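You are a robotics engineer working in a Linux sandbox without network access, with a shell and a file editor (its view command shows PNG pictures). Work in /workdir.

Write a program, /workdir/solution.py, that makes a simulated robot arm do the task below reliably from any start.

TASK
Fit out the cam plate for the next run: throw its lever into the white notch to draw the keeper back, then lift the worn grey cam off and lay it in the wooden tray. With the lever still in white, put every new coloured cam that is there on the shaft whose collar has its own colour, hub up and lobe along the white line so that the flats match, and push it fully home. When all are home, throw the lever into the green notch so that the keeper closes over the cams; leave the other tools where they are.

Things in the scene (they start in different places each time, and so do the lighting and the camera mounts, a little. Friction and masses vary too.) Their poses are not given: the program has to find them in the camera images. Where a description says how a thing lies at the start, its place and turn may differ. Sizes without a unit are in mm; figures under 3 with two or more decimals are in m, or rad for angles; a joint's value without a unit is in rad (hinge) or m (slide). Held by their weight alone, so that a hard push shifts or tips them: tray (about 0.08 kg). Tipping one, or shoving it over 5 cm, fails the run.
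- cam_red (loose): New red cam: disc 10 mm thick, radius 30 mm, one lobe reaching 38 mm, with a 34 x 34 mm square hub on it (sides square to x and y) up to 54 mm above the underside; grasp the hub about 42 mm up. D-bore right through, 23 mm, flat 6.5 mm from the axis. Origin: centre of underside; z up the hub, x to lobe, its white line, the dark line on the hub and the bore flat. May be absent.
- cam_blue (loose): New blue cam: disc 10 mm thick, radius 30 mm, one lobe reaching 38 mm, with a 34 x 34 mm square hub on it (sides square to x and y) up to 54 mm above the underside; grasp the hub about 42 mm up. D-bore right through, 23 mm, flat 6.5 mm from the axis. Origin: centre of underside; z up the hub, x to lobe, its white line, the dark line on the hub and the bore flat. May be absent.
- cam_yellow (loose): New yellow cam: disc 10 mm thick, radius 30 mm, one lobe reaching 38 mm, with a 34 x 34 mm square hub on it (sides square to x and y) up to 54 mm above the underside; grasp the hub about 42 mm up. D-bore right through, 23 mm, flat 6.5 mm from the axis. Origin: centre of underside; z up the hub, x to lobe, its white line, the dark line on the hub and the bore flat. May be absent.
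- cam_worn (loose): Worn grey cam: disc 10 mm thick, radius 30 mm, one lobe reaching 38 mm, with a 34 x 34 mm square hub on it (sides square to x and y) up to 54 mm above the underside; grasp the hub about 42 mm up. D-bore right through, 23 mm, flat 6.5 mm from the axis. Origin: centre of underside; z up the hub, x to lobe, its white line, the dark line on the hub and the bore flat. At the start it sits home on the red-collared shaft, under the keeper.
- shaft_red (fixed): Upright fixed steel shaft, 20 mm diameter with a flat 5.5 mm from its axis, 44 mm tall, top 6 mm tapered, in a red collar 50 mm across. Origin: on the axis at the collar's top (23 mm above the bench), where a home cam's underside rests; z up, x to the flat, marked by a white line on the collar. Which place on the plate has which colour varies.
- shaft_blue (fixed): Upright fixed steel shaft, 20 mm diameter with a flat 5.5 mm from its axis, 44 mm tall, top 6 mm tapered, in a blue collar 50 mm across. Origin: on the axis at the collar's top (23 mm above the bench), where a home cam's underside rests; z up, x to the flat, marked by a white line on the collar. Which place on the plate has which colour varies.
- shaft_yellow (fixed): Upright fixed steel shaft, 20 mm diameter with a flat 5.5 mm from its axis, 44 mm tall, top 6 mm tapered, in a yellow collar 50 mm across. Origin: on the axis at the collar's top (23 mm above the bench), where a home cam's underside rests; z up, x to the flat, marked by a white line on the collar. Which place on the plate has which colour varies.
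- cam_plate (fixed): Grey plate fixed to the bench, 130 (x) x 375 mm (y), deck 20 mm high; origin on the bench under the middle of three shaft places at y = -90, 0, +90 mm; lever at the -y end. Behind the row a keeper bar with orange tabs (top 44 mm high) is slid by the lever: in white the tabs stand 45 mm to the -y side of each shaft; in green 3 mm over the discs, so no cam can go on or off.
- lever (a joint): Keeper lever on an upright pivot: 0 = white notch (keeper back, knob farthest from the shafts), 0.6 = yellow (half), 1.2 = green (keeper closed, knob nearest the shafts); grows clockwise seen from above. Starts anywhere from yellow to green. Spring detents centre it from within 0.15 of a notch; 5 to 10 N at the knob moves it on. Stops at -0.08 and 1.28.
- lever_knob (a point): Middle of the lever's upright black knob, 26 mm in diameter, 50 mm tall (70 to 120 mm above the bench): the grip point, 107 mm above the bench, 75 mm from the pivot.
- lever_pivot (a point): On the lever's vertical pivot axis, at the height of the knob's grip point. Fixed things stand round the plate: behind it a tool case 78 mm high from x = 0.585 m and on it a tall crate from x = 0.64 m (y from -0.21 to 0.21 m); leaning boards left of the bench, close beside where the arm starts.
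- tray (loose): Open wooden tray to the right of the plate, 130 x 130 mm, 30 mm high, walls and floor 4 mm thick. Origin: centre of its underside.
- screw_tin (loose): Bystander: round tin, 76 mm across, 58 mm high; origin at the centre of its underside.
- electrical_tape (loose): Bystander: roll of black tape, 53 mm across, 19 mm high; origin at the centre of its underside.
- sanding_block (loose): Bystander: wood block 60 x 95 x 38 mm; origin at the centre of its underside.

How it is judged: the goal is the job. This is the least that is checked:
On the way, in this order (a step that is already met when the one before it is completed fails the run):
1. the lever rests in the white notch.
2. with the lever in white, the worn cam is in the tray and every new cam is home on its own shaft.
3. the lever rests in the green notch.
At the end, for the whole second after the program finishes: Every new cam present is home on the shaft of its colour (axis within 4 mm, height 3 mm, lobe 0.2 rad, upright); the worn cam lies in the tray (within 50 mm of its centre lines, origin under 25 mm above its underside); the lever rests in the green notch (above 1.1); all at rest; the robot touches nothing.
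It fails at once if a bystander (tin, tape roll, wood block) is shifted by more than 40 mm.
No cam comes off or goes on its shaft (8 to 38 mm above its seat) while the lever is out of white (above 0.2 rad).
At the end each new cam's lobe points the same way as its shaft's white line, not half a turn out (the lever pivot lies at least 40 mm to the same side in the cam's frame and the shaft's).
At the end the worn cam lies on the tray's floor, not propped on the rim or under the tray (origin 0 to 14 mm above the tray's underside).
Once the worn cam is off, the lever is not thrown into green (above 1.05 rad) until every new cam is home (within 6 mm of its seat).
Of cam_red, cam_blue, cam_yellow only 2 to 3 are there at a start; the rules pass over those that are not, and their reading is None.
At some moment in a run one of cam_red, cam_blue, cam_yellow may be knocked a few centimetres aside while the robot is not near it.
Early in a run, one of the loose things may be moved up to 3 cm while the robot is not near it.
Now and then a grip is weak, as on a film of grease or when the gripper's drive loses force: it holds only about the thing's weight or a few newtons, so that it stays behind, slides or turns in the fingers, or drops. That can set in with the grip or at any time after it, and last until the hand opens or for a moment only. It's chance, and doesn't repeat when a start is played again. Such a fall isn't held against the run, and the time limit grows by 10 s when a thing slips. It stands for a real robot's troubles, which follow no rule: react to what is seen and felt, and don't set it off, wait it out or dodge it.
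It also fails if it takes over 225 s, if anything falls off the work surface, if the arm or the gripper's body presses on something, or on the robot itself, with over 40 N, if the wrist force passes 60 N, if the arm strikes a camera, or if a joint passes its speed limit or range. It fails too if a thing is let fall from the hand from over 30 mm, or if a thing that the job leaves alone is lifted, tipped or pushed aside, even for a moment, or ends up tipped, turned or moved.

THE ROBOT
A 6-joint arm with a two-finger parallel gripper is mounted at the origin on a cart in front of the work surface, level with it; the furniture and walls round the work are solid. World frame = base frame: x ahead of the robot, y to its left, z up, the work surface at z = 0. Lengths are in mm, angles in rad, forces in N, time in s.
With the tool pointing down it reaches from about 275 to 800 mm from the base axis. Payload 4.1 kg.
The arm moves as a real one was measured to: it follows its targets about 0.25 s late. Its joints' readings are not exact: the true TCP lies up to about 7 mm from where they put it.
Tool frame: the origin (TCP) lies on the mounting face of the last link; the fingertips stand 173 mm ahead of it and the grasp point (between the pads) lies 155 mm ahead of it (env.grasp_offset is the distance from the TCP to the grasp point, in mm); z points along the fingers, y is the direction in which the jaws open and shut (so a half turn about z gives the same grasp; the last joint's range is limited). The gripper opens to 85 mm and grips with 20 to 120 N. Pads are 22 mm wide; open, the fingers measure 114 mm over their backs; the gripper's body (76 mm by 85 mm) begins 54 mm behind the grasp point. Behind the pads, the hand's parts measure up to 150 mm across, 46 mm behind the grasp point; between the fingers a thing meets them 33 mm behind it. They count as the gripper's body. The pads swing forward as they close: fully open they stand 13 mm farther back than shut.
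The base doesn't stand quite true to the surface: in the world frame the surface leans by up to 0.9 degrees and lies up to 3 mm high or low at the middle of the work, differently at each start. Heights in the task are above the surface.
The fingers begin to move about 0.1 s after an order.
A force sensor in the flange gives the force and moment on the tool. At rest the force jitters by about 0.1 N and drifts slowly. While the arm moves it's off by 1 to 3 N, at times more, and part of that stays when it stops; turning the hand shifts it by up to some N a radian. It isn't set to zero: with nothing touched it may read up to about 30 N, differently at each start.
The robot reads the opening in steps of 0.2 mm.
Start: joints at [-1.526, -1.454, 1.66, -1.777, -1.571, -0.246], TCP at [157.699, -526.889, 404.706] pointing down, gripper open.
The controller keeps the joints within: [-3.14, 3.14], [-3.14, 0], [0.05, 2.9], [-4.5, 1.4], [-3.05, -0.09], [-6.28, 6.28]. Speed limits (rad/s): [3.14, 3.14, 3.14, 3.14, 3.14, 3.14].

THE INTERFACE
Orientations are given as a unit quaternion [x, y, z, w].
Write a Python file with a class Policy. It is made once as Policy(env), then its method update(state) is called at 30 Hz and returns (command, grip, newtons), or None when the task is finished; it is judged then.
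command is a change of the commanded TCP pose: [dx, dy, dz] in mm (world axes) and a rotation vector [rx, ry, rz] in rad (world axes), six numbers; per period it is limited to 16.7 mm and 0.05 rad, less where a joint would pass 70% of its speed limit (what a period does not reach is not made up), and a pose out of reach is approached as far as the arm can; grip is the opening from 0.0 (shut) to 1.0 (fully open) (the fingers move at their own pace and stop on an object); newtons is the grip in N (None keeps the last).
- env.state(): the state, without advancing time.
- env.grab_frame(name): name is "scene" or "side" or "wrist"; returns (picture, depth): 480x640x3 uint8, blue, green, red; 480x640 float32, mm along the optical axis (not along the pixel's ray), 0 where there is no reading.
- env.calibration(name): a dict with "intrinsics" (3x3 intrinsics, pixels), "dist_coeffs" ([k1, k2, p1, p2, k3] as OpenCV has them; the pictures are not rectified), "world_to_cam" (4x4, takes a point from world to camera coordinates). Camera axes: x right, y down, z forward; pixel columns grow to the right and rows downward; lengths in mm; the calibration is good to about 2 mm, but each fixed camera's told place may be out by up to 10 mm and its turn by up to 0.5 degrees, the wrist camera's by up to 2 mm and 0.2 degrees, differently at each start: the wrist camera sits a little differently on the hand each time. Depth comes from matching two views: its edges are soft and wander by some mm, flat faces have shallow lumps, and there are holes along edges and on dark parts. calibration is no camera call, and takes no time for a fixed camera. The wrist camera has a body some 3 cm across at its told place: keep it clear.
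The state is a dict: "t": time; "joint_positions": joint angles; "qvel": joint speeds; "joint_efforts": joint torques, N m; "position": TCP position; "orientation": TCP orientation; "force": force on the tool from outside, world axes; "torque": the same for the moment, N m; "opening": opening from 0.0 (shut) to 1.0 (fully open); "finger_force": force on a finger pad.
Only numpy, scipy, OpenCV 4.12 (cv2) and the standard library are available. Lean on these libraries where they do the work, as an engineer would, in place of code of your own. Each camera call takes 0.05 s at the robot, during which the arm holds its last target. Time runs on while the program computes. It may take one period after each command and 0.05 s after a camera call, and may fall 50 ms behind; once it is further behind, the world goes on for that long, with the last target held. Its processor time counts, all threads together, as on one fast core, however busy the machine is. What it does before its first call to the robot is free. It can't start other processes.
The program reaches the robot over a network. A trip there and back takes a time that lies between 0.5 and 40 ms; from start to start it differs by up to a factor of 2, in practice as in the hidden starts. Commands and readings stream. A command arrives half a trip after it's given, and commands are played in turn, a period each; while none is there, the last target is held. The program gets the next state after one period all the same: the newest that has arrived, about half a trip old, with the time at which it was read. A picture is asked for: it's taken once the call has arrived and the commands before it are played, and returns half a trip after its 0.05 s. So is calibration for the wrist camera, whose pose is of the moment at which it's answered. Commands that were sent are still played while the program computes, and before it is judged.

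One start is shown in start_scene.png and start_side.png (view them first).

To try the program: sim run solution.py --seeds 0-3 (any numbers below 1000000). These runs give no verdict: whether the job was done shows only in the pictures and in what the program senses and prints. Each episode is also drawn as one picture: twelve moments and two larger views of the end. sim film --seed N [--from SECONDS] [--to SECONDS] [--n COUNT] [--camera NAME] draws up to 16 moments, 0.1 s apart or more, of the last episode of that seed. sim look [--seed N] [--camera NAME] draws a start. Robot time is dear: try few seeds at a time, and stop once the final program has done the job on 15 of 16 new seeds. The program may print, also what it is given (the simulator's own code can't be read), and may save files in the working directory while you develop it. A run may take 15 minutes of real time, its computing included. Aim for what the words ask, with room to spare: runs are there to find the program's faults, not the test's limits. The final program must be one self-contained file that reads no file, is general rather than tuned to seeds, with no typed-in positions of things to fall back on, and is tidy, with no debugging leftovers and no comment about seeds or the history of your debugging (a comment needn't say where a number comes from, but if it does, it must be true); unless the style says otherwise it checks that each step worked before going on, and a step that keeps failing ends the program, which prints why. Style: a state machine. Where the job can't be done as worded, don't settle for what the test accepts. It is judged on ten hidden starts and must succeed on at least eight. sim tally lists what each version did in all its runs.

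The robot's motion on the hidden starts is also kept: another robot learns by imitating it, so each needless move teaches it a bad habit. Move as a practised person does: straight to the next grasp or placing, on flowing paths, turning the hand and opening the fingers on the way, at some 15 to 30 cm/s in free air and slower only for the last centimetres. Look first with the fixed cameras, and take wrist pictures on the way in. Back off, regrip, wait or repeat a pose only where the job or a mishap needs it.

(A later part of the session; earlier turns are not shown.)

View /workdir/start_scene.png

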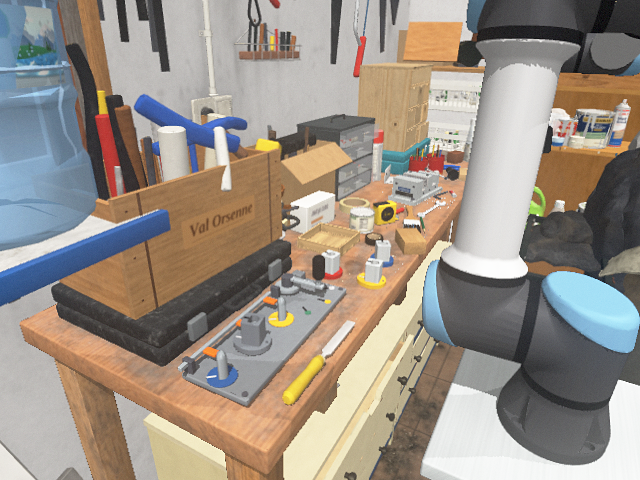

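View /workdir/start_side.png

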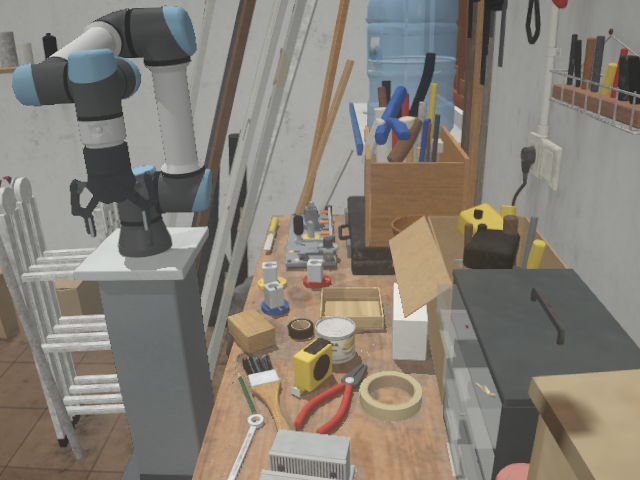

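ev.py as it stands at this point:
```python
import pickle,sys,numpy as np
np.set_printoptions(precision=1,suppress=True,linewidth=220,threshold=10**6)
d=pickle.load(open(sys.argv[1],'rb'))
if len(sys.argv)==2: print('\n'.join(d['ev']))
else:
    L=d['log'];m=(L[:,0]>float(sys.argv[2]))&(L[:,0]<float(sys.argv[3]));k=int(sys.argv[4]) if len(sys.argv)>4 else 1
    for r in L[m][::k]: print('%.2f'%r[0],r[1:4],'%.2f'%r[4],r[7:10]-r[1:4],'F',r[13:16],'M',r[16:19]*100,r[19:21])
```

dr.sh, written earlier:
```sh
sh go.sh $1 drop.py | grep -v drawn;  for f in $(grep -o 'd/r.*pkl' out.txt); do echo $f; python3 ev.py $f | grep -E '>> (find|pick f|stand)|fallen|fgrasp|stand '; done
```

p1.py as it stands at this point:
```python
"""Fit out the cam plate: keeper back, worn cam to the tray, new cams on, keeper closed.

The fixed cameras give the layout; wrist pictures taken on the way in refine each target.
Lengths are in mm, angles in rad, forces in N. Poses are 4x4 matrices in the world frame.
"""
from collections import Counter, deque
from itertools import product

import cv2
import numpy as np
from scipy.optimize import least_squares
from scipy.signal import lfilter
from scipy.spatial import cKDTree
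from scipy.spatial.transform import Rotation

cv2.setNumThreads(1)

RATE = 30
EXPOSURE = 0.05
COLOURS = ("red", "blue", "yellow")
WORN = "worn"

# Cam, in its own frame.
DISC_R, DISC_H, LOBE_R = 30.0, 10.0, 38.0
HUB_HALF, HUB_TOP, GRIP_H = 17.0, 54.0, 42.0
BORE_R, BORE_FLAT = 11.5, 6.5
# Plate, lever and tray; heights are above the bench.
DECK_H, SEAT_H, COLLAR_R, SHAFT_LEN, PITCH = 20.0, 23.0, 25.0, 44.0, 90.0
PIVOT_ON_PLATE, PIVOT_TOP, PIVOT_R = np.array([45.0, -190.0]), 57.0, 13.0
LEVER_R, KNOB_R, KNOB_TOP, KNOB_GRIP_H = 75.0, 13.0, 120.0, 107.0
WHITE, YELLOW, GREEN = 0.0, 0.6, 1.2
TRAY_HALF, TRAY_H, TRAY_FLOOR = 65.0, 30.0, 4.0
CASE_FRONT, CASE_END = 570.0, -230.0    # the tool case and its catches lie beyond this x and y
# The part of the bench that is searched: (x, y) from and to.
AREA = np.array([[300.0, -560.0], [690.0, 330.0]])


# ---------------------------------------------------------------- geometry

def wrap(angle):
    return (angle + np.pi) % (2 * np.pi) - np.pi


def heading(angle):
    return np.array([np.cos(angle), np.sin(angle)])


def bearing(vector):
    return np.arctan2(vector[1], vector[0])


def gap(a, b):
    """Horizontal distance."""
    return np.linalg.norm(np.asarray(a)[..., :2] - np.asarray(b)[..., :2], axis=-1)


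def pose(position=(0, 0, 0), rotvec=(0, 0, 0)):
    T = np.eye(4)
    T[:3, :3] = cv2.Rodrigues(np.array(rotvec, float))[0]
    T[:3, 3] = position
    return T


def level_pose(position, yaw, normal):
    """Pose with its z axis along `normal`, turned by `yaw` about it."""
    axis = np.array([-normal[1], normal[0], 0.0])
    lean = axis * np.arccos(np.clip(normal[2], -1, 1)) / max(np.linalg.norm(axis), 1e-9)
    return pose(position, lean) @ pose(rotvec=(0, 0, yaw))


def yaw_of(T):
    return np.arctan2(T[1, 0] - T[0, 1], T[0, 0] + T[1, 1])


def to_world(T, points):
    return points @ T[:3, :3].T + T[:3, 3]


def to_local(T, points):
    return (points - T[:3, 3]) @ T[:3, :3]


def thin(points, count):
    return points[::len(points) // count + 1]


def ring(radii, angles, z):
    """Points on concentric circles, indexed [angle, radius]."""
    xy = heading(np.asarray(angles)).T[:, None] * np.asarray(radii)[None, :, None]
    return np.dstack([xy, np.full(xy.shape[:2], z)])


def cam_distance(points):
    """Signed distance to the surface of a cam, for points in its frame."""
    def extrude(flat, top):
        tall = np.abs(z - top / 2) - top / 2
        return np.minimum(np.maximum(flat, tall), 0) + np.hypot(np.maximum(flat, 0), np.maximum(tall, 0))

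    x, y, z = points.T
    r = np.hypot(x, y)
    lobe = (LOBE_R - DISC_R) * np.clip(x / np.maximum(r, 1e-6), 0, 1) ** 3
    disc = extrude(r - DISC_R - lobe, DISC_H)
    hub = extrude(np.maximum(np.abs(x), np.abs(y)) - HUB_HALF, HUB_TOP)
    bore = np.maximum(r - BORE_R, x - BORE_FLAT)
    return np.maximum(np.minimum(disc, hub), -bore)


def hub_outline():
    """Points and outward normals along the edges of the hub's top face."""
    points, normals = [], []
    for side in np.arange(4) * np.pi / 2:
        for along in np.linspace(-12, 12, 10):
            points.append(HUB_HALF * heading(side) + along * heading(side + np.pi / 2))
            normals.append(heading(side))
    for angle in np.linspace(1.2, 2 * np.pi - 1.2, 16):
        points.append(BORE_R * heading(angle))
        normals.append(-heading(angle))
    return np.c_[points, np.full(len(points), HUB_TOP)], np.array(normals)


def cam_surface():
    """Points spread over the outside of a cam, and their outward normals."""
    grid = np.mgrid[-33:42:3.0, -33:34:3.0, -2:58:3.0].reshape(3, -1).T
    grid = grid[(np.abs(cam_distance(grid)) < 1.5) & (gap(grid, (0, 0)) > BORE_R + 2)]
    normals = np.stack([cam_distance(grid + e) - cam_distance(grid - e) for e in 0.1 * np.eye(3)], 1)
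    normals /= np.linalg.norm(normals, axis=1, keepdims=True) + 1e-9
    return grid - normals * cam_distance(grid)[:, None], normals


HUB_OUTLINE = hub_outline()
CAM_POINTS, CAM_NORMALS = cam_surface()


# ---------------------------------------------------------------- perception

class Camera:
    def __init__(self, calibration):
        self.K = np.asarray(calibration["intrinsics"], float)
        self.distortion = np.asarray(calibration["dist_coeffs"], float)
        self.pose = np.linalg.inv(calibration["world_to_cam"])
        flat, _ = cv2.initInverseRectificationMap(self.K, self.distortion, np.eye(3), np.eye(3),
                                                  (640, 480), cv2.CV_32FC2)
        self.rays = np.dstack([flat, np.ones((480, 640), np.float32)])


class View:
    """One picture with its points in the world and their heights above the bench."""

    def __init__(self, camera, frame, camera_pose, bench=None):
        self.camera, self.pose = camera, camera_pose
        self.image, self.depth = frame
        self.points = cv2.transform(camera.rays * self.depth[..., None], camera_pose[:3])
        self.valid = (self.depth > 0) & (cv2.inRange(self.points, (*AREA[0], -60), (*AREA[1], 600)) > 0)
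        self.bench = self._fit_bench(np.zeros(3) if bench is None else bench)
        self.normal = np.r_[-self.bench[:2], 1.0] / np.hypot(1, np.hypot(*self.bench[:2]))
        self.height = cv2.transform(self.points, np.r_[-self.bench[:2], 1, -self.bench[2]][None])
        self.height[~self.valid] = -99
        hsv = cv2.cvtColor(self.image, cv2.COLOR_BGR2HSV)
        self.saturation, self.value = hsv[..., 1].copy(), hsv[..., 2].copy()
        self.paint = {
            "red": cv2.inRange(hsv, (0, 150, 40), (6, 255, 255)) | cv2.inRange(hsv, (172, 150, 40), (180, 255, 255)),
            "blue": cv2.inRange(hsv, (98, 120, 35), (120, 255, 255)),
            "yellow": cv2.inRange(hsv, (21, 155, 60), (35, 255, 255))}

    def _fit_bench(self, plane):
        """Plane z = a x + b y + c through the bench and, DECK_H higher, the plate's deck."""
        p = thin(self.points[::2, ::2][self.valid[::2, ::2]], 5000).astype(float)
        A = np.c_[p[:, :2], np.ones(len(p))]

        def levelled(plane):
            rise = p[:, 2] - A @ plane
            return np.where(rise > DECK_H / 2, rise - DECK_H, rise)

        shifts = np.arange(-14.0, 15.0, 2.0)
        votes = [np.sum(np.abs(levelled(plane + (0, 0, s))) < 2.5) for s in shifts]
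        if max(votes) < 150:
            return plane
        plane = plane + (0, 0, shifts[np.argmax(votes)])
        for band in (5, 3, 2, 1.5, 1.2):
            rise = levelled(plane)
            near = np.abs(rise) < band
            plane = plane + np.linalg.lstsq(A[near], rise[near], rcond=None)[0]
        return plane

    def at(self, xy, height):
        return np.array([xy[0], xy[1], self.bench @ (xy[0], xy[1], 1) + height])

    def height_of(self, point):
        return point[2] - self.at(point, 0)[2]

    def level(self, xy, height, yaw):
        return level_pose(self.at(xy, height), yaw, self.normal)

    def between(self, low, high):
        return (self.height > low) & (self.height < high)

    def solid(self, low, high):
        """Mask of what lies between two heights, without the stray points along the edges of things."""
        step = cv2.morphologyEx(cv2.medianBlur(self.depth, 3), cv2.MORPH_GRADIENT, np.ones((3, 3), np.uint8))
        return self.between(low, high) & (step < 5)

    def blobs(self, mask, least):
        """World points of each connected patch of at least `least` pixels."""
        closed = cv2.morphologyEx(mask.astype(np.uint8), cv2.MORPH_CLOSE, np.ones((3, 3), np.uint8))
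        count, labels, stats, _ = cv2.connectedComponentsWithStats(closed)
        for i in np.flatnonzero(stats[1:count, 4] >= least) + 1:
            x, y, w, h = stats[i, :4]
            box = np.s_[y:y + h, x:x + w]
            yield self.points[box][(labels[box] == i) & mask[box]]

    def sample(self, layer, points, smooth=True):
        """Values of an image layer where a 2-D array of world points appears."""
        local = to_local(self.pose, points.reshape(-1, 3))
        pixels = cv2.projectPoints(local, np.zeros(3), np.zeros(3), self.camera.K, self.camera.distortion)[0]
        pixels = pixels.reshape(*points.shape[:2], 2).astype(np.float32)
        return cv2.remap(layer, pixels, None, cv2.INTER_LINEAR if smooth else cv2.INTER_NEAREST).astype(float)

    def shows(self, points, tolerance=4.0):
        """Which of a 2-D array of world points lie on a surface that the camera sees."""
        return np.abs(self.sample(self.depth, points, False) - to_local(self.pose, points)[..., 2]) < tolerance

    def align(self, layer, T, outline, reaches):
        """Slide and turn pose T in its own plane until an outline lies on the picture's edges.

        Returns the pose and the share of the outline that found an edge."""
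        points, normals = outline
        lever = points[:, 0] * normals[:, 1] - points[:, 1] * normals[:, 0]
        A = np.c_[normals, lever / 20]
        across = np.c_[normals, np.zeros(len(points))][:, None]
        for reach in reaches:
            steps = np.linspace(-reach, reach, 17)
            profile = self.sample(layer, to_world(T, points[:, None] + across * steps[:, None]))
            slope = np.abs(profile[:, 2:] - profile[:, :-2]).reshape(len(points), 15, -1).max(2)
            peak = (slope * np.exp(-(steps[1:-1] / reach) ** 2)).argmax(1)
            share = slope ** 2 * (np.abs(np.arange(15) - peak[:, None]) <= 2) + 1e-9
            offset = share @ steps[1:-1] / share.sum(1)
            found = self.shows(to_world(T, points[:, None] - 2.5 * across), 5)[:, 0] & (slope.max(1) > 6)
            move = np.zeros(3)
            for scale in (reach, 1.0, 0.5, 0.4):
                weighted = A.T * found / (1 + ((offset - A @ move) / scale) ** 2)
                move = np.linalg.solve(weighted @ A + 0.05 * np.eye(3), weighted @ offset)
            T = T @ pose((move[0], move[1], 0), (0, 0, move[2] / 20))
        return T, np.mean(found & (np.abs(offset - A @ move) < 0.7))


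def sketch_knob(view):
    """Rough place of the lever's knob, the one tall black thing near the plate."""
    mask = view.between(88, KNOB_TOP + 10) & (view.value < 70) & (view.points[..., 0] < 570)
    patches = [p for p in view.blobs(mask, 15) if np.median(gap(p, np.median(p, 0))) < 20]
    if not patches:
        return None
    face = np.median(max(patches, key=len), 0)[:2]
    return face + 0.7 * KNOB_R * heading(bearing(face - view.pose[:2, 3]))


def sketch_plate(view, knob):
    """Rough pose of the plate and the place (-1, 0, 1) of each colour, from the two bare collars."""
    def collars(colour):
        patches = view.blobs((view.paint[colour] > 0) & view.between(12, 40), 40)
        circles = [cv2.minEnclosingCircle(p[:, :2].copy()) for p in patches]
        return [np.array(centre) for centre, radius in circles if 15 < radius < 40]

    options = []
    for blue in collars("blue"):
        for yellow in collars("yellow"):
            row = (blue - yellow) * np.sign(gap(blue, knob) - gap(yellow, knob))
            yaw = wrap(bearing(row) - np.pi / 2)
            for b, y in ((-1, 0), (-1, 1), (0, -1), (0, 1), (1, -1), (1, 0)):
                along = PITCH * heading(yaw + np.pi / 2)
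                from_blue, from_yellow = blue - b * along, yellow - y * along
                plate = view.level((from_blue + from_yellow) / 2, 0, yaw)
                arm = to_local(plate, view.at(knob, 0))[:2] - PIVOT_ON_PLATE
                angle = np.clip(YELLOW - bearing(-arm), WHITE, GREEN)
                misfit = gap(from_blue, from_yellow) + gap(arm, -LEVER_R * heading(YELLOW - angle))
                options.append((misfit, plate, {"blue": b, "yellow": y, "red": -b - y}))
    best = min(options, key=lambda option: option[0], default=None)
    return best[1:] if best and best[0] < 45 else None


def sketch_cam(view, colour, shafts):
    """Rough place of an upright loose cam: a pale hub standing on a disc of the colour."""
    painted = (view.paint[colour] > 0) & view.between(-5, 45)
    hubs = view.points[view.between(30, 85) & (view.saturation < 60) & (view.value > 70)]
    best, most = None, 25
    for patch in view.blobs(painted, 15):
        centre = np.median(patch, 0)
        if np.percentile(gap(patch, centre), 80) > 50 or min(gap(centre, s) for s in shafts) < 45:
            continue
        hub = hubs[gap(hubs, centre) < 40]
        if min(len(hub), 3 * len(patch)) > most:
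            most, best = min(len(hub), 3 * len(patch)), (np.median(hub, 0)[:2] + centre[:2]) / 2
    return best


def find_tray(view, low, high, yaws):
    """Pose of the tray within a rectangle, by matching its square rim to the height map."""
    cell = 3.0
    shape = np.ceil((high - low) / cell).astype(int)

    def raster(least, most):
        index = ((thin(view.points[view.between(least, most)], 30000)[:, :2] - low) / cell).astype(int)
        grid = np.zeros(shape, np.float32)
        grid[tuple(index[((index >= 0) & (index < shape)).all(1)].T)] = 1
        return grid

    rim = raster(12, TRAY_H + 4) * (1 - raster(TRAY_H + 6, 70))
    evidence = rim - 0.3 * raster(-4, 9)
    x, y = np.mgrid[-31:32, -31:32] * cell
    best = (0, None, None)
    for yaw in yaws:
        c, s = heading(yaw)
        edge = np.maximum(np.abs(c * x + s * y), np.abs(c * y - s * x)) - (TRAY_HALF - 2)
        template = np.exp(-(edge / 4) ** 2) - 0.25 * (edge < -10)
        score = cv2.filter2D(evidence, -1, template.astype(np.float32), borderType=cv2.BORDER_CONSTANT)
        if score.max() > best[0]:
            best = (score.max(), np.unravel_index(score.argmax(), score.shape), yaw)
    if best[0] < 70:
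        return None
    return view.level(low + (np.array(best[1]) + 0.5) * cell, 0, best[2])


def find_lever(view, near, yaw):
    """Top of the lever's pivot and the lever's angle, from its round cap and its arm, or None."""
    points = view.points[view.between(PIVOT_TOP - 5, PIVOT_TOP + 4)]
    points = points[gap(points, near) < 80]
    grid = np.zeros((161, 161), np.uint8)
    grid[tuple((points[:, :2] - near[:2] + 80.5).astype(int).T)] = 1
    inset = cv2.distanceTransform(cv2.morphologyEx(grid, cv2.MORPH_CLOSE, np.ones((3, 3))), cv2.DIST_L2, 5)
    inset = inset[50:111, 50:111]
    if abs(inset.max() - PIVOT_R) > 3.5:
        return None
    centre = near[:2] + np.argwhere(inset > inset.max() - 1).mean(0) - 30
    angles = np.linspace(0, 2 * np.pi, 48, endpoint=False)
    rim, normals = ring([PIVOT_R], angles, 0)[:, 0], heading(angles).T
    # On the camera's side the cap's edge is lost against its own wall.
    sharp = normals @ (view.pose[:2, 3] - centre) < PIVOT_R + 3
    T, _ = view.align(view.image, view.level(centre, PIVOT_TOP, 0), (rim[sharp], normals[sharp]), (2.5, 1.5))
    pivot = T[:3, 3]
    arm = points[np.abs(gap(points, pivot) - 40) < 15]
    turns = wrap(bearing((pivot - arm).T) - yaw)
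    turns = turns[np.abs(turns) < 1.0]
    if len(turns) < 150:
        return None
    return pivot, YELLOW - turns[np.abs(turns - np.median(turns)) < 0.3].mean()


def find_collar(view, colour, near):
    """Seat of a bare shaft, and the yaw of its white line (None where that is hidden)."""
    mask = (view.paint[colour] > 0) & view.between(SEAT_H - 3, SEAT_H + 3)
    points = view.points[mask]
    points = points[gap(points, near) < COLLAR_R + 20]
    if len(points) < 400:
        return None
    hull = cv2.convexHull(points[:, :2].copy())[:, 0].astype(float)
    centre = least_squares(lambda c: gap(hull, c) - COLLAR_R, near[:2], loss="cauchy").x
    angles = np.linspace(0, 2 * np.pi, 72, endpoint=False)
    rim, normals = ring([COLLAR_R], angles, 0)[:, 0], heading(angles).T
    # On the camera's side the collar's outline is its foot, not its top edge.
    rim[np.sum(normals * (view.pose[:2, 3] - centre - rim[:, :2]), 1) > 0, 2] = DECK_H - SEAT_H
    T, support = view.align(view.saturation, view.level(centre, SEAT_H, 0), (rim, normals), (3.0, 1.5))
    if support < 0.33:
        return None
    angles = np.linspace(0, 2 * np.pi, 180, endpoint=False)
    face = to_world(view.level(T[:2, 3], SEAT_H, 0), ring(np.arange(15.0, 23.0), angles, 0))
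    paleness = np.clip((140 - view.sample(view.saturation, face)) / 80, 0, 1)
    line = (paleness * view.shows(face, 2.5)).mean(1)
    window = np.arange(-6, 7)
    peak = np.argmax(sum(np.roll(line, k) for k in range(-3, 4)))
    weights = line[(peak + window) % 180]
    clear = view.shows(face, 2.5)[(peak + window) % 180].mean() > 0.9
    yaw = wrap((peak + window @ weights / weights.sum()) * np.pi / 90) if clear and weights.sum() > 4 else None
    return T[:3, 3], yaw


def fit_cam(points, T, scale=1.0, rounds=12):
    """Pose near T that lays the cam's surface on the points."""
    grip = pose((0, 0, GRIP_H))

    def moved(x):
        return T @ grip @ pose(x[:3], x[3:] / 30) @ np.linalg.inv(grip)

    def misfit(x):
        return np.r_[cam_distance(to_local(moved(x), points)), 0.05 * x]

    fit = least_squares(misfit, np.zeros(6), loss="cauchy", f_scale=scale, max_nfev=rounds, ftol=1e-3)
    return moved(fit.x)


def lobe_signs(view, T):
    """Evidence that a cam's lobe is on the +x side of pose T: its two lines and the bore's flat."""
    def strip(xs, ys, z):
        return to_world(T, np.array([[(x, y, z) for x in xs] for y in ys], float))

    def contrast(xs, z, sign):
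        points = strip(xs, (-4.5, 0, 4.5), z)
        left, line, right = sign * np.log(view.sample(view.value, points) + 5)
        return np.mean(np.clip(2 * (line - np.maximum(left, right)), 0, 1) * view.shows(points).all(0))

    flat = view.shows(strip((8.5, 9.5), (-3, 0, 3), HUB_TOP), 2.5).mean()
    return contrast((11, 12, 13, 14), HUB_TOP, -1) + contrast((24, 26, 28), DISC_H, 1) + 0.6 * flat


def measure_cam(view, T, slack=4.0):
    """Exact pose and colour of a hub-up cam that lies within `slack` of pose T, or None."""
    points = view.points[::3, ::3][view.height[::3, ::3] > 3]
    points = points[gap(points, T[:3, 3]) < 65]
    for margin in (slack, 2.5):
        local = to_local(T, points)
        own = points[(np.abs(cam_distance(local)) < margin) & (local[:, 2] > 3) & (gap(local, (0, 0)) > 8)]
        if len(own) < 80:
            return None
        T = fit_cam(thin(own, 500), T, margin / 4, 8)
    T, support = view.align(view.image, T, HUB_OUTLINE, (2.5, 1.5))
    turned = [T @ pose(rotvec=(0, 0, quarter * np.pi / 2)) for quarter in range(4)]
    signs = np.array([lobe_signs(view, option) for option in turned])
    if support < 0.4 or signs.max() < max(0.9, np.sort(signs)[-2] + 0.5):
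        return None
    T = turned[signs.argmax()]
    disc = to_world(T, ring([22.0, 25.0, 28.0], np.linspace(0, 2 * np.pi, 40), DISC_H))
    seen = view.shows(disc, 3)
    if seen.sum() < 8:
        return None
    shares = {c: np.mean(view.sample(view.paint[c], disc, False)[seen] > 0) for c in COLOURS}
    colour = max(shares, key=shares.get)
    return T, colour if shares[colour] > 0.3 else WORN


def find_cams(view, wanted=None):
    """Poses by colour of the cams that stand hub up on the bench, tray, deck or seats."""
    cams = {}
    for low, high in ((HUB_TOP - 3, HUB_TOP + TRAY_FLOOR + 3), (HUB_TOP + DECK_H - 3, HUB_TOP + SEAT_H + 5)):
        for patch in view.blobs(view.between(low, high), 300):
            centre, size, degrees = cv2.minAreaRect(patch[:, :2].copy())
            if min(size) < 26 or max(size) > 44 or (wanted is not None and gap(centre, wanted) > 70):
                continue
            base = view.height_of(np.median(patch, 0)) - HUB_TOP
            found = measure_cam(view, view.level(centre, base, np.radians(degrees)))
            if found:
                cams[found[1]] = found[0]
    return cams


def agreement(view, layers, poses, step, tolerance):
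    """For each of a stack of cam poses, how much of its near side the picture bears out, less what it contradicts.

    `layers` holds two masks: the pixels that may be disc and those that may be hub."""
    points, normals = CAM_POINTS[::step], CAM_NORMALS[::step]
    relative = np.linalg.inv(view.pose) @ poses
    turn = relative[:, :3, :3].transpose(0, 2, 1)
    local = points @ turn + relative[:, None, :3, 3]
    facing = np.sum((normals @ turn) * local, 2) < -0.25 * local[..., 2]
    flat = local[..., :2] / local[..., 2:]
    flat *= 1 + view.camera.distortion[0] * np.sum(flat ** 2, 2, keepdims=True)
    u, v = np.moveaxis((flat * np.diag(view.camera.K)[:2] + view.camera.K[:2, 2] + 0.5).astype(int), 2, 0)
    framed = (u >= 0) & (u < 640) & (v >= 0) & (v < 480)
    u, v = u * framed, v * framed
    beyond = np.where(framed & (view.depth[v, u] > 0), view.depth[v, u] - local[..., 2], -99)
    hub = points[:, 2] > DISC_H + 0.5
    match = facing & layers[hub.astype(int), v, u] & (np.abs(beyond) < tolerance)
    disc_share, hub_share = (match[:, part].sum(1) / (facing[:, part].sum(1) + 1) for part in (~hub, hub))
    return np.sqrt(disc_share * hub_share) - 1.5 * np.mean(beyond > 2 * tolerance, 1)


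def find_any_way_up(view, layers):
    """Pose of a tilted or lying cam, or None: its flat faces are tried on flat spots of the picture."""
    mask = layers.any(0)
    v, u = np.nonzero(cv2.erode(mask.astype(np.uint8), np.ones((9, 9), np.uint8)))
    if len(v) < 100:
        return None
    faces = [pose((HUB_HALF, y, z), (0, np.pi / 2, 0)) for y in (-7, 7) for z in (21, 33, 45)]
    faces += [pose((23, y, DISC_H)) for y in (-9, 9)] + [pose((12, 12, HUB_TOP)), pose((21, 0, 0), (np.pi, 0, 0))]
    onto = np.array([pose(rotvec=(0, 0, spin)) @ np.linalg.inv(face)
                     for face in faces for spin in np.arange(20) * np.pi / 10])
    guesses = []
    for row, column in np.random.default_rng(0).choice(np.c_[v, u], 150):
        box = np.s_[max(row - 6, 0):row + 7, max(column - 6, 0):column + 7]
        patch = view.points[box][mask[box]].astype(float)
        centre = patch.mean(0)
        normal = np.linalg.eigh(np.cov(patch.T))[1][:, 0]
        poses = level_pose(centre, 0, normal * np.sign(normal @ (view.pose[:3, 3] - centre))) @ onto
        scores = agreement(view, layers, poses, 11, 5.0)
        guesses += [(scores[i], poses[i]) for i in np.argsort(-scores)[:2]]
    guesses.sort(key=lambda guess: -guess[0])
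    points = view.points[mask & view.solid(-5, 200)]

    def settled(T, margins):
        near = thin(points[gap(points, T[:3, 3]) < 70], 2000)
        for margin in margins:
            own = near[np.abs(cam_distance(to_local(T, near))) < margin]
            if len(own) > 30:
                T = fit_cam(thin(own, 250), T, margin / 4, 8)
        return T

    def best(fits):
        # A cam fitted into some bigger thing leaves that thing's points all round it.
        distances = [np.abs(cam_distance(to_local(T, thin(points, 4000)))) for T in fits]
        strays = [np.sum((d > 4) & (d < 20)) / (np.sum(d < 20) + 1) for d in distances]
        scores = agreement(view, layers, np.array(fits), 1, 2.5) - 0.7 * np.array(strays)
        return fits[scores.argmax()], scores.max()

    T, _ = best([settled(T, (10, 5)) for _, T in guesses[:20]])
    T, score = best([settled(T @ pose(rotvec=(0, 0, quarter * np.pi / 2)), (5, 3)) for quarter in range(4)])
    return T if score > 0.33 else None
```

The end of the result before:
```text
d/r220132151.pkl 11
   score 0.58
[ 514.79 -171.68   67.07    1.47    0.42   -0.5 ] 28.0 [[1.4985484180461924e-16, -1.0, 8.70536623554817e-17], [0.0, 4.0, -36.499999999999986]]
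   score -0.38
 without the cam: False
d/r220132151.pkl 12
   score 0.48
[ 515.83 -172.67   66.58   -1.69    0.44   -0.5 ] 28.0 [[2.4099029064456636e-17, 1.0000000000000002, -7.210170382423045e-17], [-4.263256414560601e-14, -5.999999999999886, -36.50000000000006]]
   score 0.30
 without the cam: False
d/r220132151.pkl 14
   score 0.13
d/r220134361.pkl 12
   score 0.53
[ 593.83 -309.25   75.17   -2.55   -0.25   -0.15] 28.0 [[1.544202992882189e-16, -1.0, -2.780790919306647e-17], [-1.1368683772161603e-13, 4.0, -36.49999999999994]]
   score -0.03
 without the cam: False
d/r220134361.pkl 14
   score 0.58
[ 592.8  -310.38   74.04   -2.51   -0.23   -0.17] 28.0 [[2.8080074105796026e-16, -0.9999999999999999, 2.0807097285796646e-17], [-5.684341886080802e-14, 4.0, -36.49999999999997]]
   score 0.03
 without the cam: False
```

```bash
cd /workdir; sed -i 's/score > 0.33 /score > 0.38 /' p1.py; sh dr.sh 20,24,25,26
```

```text
seed 20: ran (50.72 s, 2.27 s of it while the program computed)
  peaks (forces smoothed over 0.04 s; joint_speed as a share of its limit): {'wrist_N': 16.01, 'joint_speed': 0.45}
  printed:
    10.0 s: worn cam slipped out of the fingers
    12.20   fallen True [484.  -5.  51.] [ 0.58 -0.71  0.39]
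    12.20   fgrasp [ 5.0858e+02 -3.5850e+01  7.3430e+01  2.2300e+00  1.1000e-01  1.4000e-01] (56.0, 34.0) [[-0.84, 0.0, 0.54], [35.34, -1.0, -28.69]]
    20.92   stand [ 4.6907e+02 -3.7307e+02  5.6230e+01  1.2200e+00 -8.6000e-01  3.0000e-01]
    28.0 s: worn cam had to be stood up
    38.7 s: red cam slipped out of the fingers
    40.42   fallen False [ 418. -195.  137.] [-0.    0.02  1.  ]
    41.80   fallen False [ 418. -195.  137.] [-0.    0.02  1.  ]
    43.72   fallen False [ 418. -195.  137.] [-0.    0.02  1.  ]
    46.23   fallen False [ 418. -195.  137.] [-0.    0.02  1.  ]
    49.20   fallen False [ 418. -195.  137.] [-0.    0.02  1.  ]
    Stopped in 'find cam': red cam not found
    d/r220803048.pkl
seed 24: stopped at 26.50 s: the arm or the gripper's body pressed on something with over 40 N (gripper body on cam_blue_c0) (26.5 s, 1.7 s of it while the program computed)
  peaks (forces smoothed over 0.04 s; joint_speed as a share of its limit): {'wrist_N': 41.25, 'joint_speed': 0.48}
  printed:
    10.6 s: worn cam slipped out of the fingers
    12.55   fallen True [ 545. -305.   34.] [ 0.34  0.91 -0.23]
    12.55   fgrasp [ 5.4717e+02 -2.9219e+02  7.1930e+01  2.8000e+00 -2.4000e-01  2.0000e-02] (28.0, 10.0) [[0.0, -1.0, 0.0], [-0.0, 4.0, -39.54]]
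    21.64   stand [ 447.   -215.52   48.65    2.36    0.65   -0.64]
seed 25: ran (90.36 s, 4.48 s of it while the program computed)
  peaks (forces smoothed over 0.04 s; joint_speed as a share of its limit): {'wrist_N': 27.76, 'joint_speed': 0.51}
  printed:
    9.5 s: worn cam slipped out of the fingers
    11.20   fallen True [448.  23.  55.] [ 0.41  0.89 -0.2 ]
    11.20   fgrasp [ 4.5088e+02  3.6430e+01  8.9060e+01 -4.3000e-01 -2.2000e-01  2.0000e-02] (28.0, 10.0) [[-0.0, 1.0, 0.0], [0.0, -6.0, -36.5]]
    17.68   stand [ 504.51 -349.63   51.57   -0.93    0.52   -0.71]
    24.1 s: worn cam had to be stood up
    25.57   fallen True [ 546. -311.   40.] [ 0.65  0.7  -0.3 ]
    25.57   fgrasp [ 5.6172e+02 -3.0512e+02  7.5650e+01  2.3700e+00 -8.0000e-02  3.5000e-01] (28.0, 10.0) [[0.0, -1.0, 0.0], [-0.0, 4.0, -39.54]]
    34.08   stand [ 504.51 -358.88   52.03    2.19    0.51   -0.72]
    42.1 s: worn cam had to be stood up
    47.3 s: blue cam slipped out of the fingers
    48.96   fallen True [ 403. -210.   37.] [ 0.14 -0.95 -0.27]
    48.96   fgrasp [ 4.0616e+02 -2.2312e+02  7.1330e+01  1.5000e-01  2.7000e-01  6.0000e-02] (28.0, 10.0) [[0.0, -1.0, 0.0], [0.0, 4.0, -36.5]]
    54.47   stand [ 364.51 -258.88   50.71    2.2     0.52   -0.72]
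    62.5 s: blue cam had to be stood up
    75.9 s: red cam slipped out of the fingers
    Done: the cams are home and the keeper is closed.
    d/r220894019.pkl
seed 26: ran (63.63 s, 3.96 s of it while the program computed)
  peaks (forces smoothed over 0.04 s; joint_speed as a share of its limit): {'wrist_N': 22.19, 'joint_speed': 0.47}
  printed:
    10.6 s: worn cam slipped out of the fingers
    12.30   fallen True [504.  76.  59.] [ 0.77 -0.63  0.06]
    12.30   fgrasp [ 5.0472e+02  7.4440e+01  9.6120e+01  8.9000e-01 -2.0000e-02 -6.0000e-02] (28.0, 10.0) [[0.0, -1.0, 0.0], [0.0, 4.0, -36.5]]
    19.13   stand [ 444.76 -260.57   52.67    2.29    0.58   -0.68]
    27.3 s: worn cam had to be stood up
    37.7 s: yellow cam slipped out of the fingers
    39.29   fallen True [394. -40.  13.] [-0.36  0.03  0.93]
    41.04   fallen True [393. -41.  12.] [-0.36  0.01  0.93]
    41.04   fgrasp [ 3.7831e+02 -3.9070e+01  5.0970e+01  1.5000e-01 -1.0000e-02 -3.6000e-01] (56.0, 34.0) [[0.0, -0.0, 1.0], [-0.0, -1.0, -42.0]]
    51.3 s: blue cam not where it was
    53.21   fallen False [ 389. -210.    3.] [-0.01  0.02  1.  ]
    54.63   fallen False [ 389. -210.    3.] [-0.01  0.02  1.  ]
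    56.52   fallen False [ 389. -210.    3.] [-0.01  0.02  1.  ]
    59.02   fallen False [ 389. -210.    3.] [-0.01  0.02  1.  ]
    61.96   fallen False [ 389. -210.    3.] [-0.01  0.02  1.  ]
    Stopped in 'find cam': blue cam not found
    d/r220840131.pkl
4 run
```

```bash
cd /workdir; sim film --seed 25 --from 19 --to 25 --n 16 --camera side; sim film --seed 24 --from 21.5 --to 26.5 --n 8 --camera scene;  sim film --seed 26 --from 36.5 --to 52 --n 16 --camera side; sim film --seed 20 --from 37 --to 40.5 --n 8 --camera scene; python3 ev.py d/r220894019.pkl | grep -E '^(1[6-9]|2[0-5]|3[3-5])\.'; python3 ev.py d/r220840131.pkl | grep -E 'blue|look' | tail -32
```

View /workdir/pics/part_3_25.png

View /workdir/pics/part_4_24.png

View /workdir/pics/part_5_26.png

View /workdir/pics/part_6_20.png

```text
picture: /workdir/pics/part_3_25.png
picture: /workdir/pics/part_4_24.png
picture: /workdir/pics/part_5_26.png
picture: /workdir/pics/part_6_20.png
17.68  look 11 [ 405. -288.  207.]
17.68   cams ['red', 'blue'] {'red': '(415.2 -382.7 6.9 y-0.533 t0.017)', 'blue': '(412.1 -248.5 5.3 y-0.388 t0.020)'}
17.68   stand [ 504.51 -349.63   51.57   -0.93    0.52   -0.71]
21.73  look 12 [ 505. -350.   64.]
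24.06 >> find cam worn
24.13  look 13 [ 503. -350.  186.]
24.13   cams ['red', 'blue'] {'red': '(412.7 -383.0 6.9 y-0.570 t0.018)', 'blue': '(412.4 -249.4 4.7 y-0.386 t0.033)'}
25.57  look 14 [ 460. -336.  211.]
25.57   cams ['red', 'blue'] {'red': '(412.2 -383.4 7.2 y-0.565 t0.030)', 'blue': '(411.8 -248.7 5.4 y-0.388 t0.021)'}
25.57   fallen True [ 546. -311.   40.] [ 0.65  0.7  -0.3 ]
25.57 >> pick fallen worn
25.57   tray True (538.5 -342.5 -5.2 y0.098 t0.012) (536.0 -321.0 4.8 y0.098 t0.016)
25.57   fgrasp [ 5.6172e+02 -3.0512e+02  7.5650e+01  2.3700e+00 -8.0000e-02  3.5000e-01] (28.0, 10.0) [[0.0, -1.0, 0.0], [-0.0, 4.0, -39.54]]
34.08  look 15 [ 406. -279.  206.]
34.08   cams ['blue', 'red'] {'red': '(412.6 -383.1 6.9 y-0.565 t0.023)', 'blue': '(412.4 -248.3 5.4 y-0.382 t0.014)'}
34.08   stand [ 504.51 -358.88   52.03    2.19    0.51   -0.72]
11.17  look 9 [517. -43. 152.]
12.30  look 10 [471.  21. 206.]
12.30   cams ['blue'] {'blue': '(389.7 -209.4 4.3 y-0.137 t0.019)'}
19.13  look 11 [ 425. -259.  206.]
19.13   cams ['yellow', 'blue'] {'blue': '(387.6 -210.7 2.9 y-0.132 t0.027)', 'yellow': '(441.6 -332.6 4.3 y0.328 t0.013)'}
24.97  look 12 [ 445. -261.   47.]
27.40  look 13 [ 444. -261.  184.]
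27.40   cams ['blue', 'worn'] {'worn': '(474.9 -236.2 2.7 y0.739 t0.017)', 'blue': '(389.1 -210.2 2.7 y-0.136 t0.023)'}
27.57  look 14 [ 444. -261.  185.]
27.57   seat blue False (484.7 1.4 25.9 y-0.095 t0.011)
30.13  look 15 [ 475. -235.   45.]
31.53  look 16 [ 558. -313.  137.]
32.80  look 17 [ 579. -326.   50.]
34.26  look 18 [ 460. -331.  113.]
36.06  look 19 [ 444. -331.  105.]
38.23  look 20 [453.  87. 153.]
39.29  look 21 [418.  31. 206.]
41.04  look 22 [360. -39. 207.]
45.82  look 23 [379. -39. 126.]
46.98  look 24 [458.  96. 137.]
49.11  look 25 [481.  93.  69.]
49.11 >> pick blue
50.64  look 26 [ 424. -100.  156.]
51.11  look 27 [ 396. -189.  128.]
51.31  look 28 [ 391. -204.  107.]
51.31 >> find cam blue
52.21  look 29 [ 389. -208.  151.]
53.21  look 30 [ 354. -210.  207.]
54.63  look 31 [ 354. -349.  210.]
56.52  look 32 [354. -71. 206.]
59.02  look 33 [ 354. -489.  212.]
61.96  look 34 [354.  69. 204.]
```

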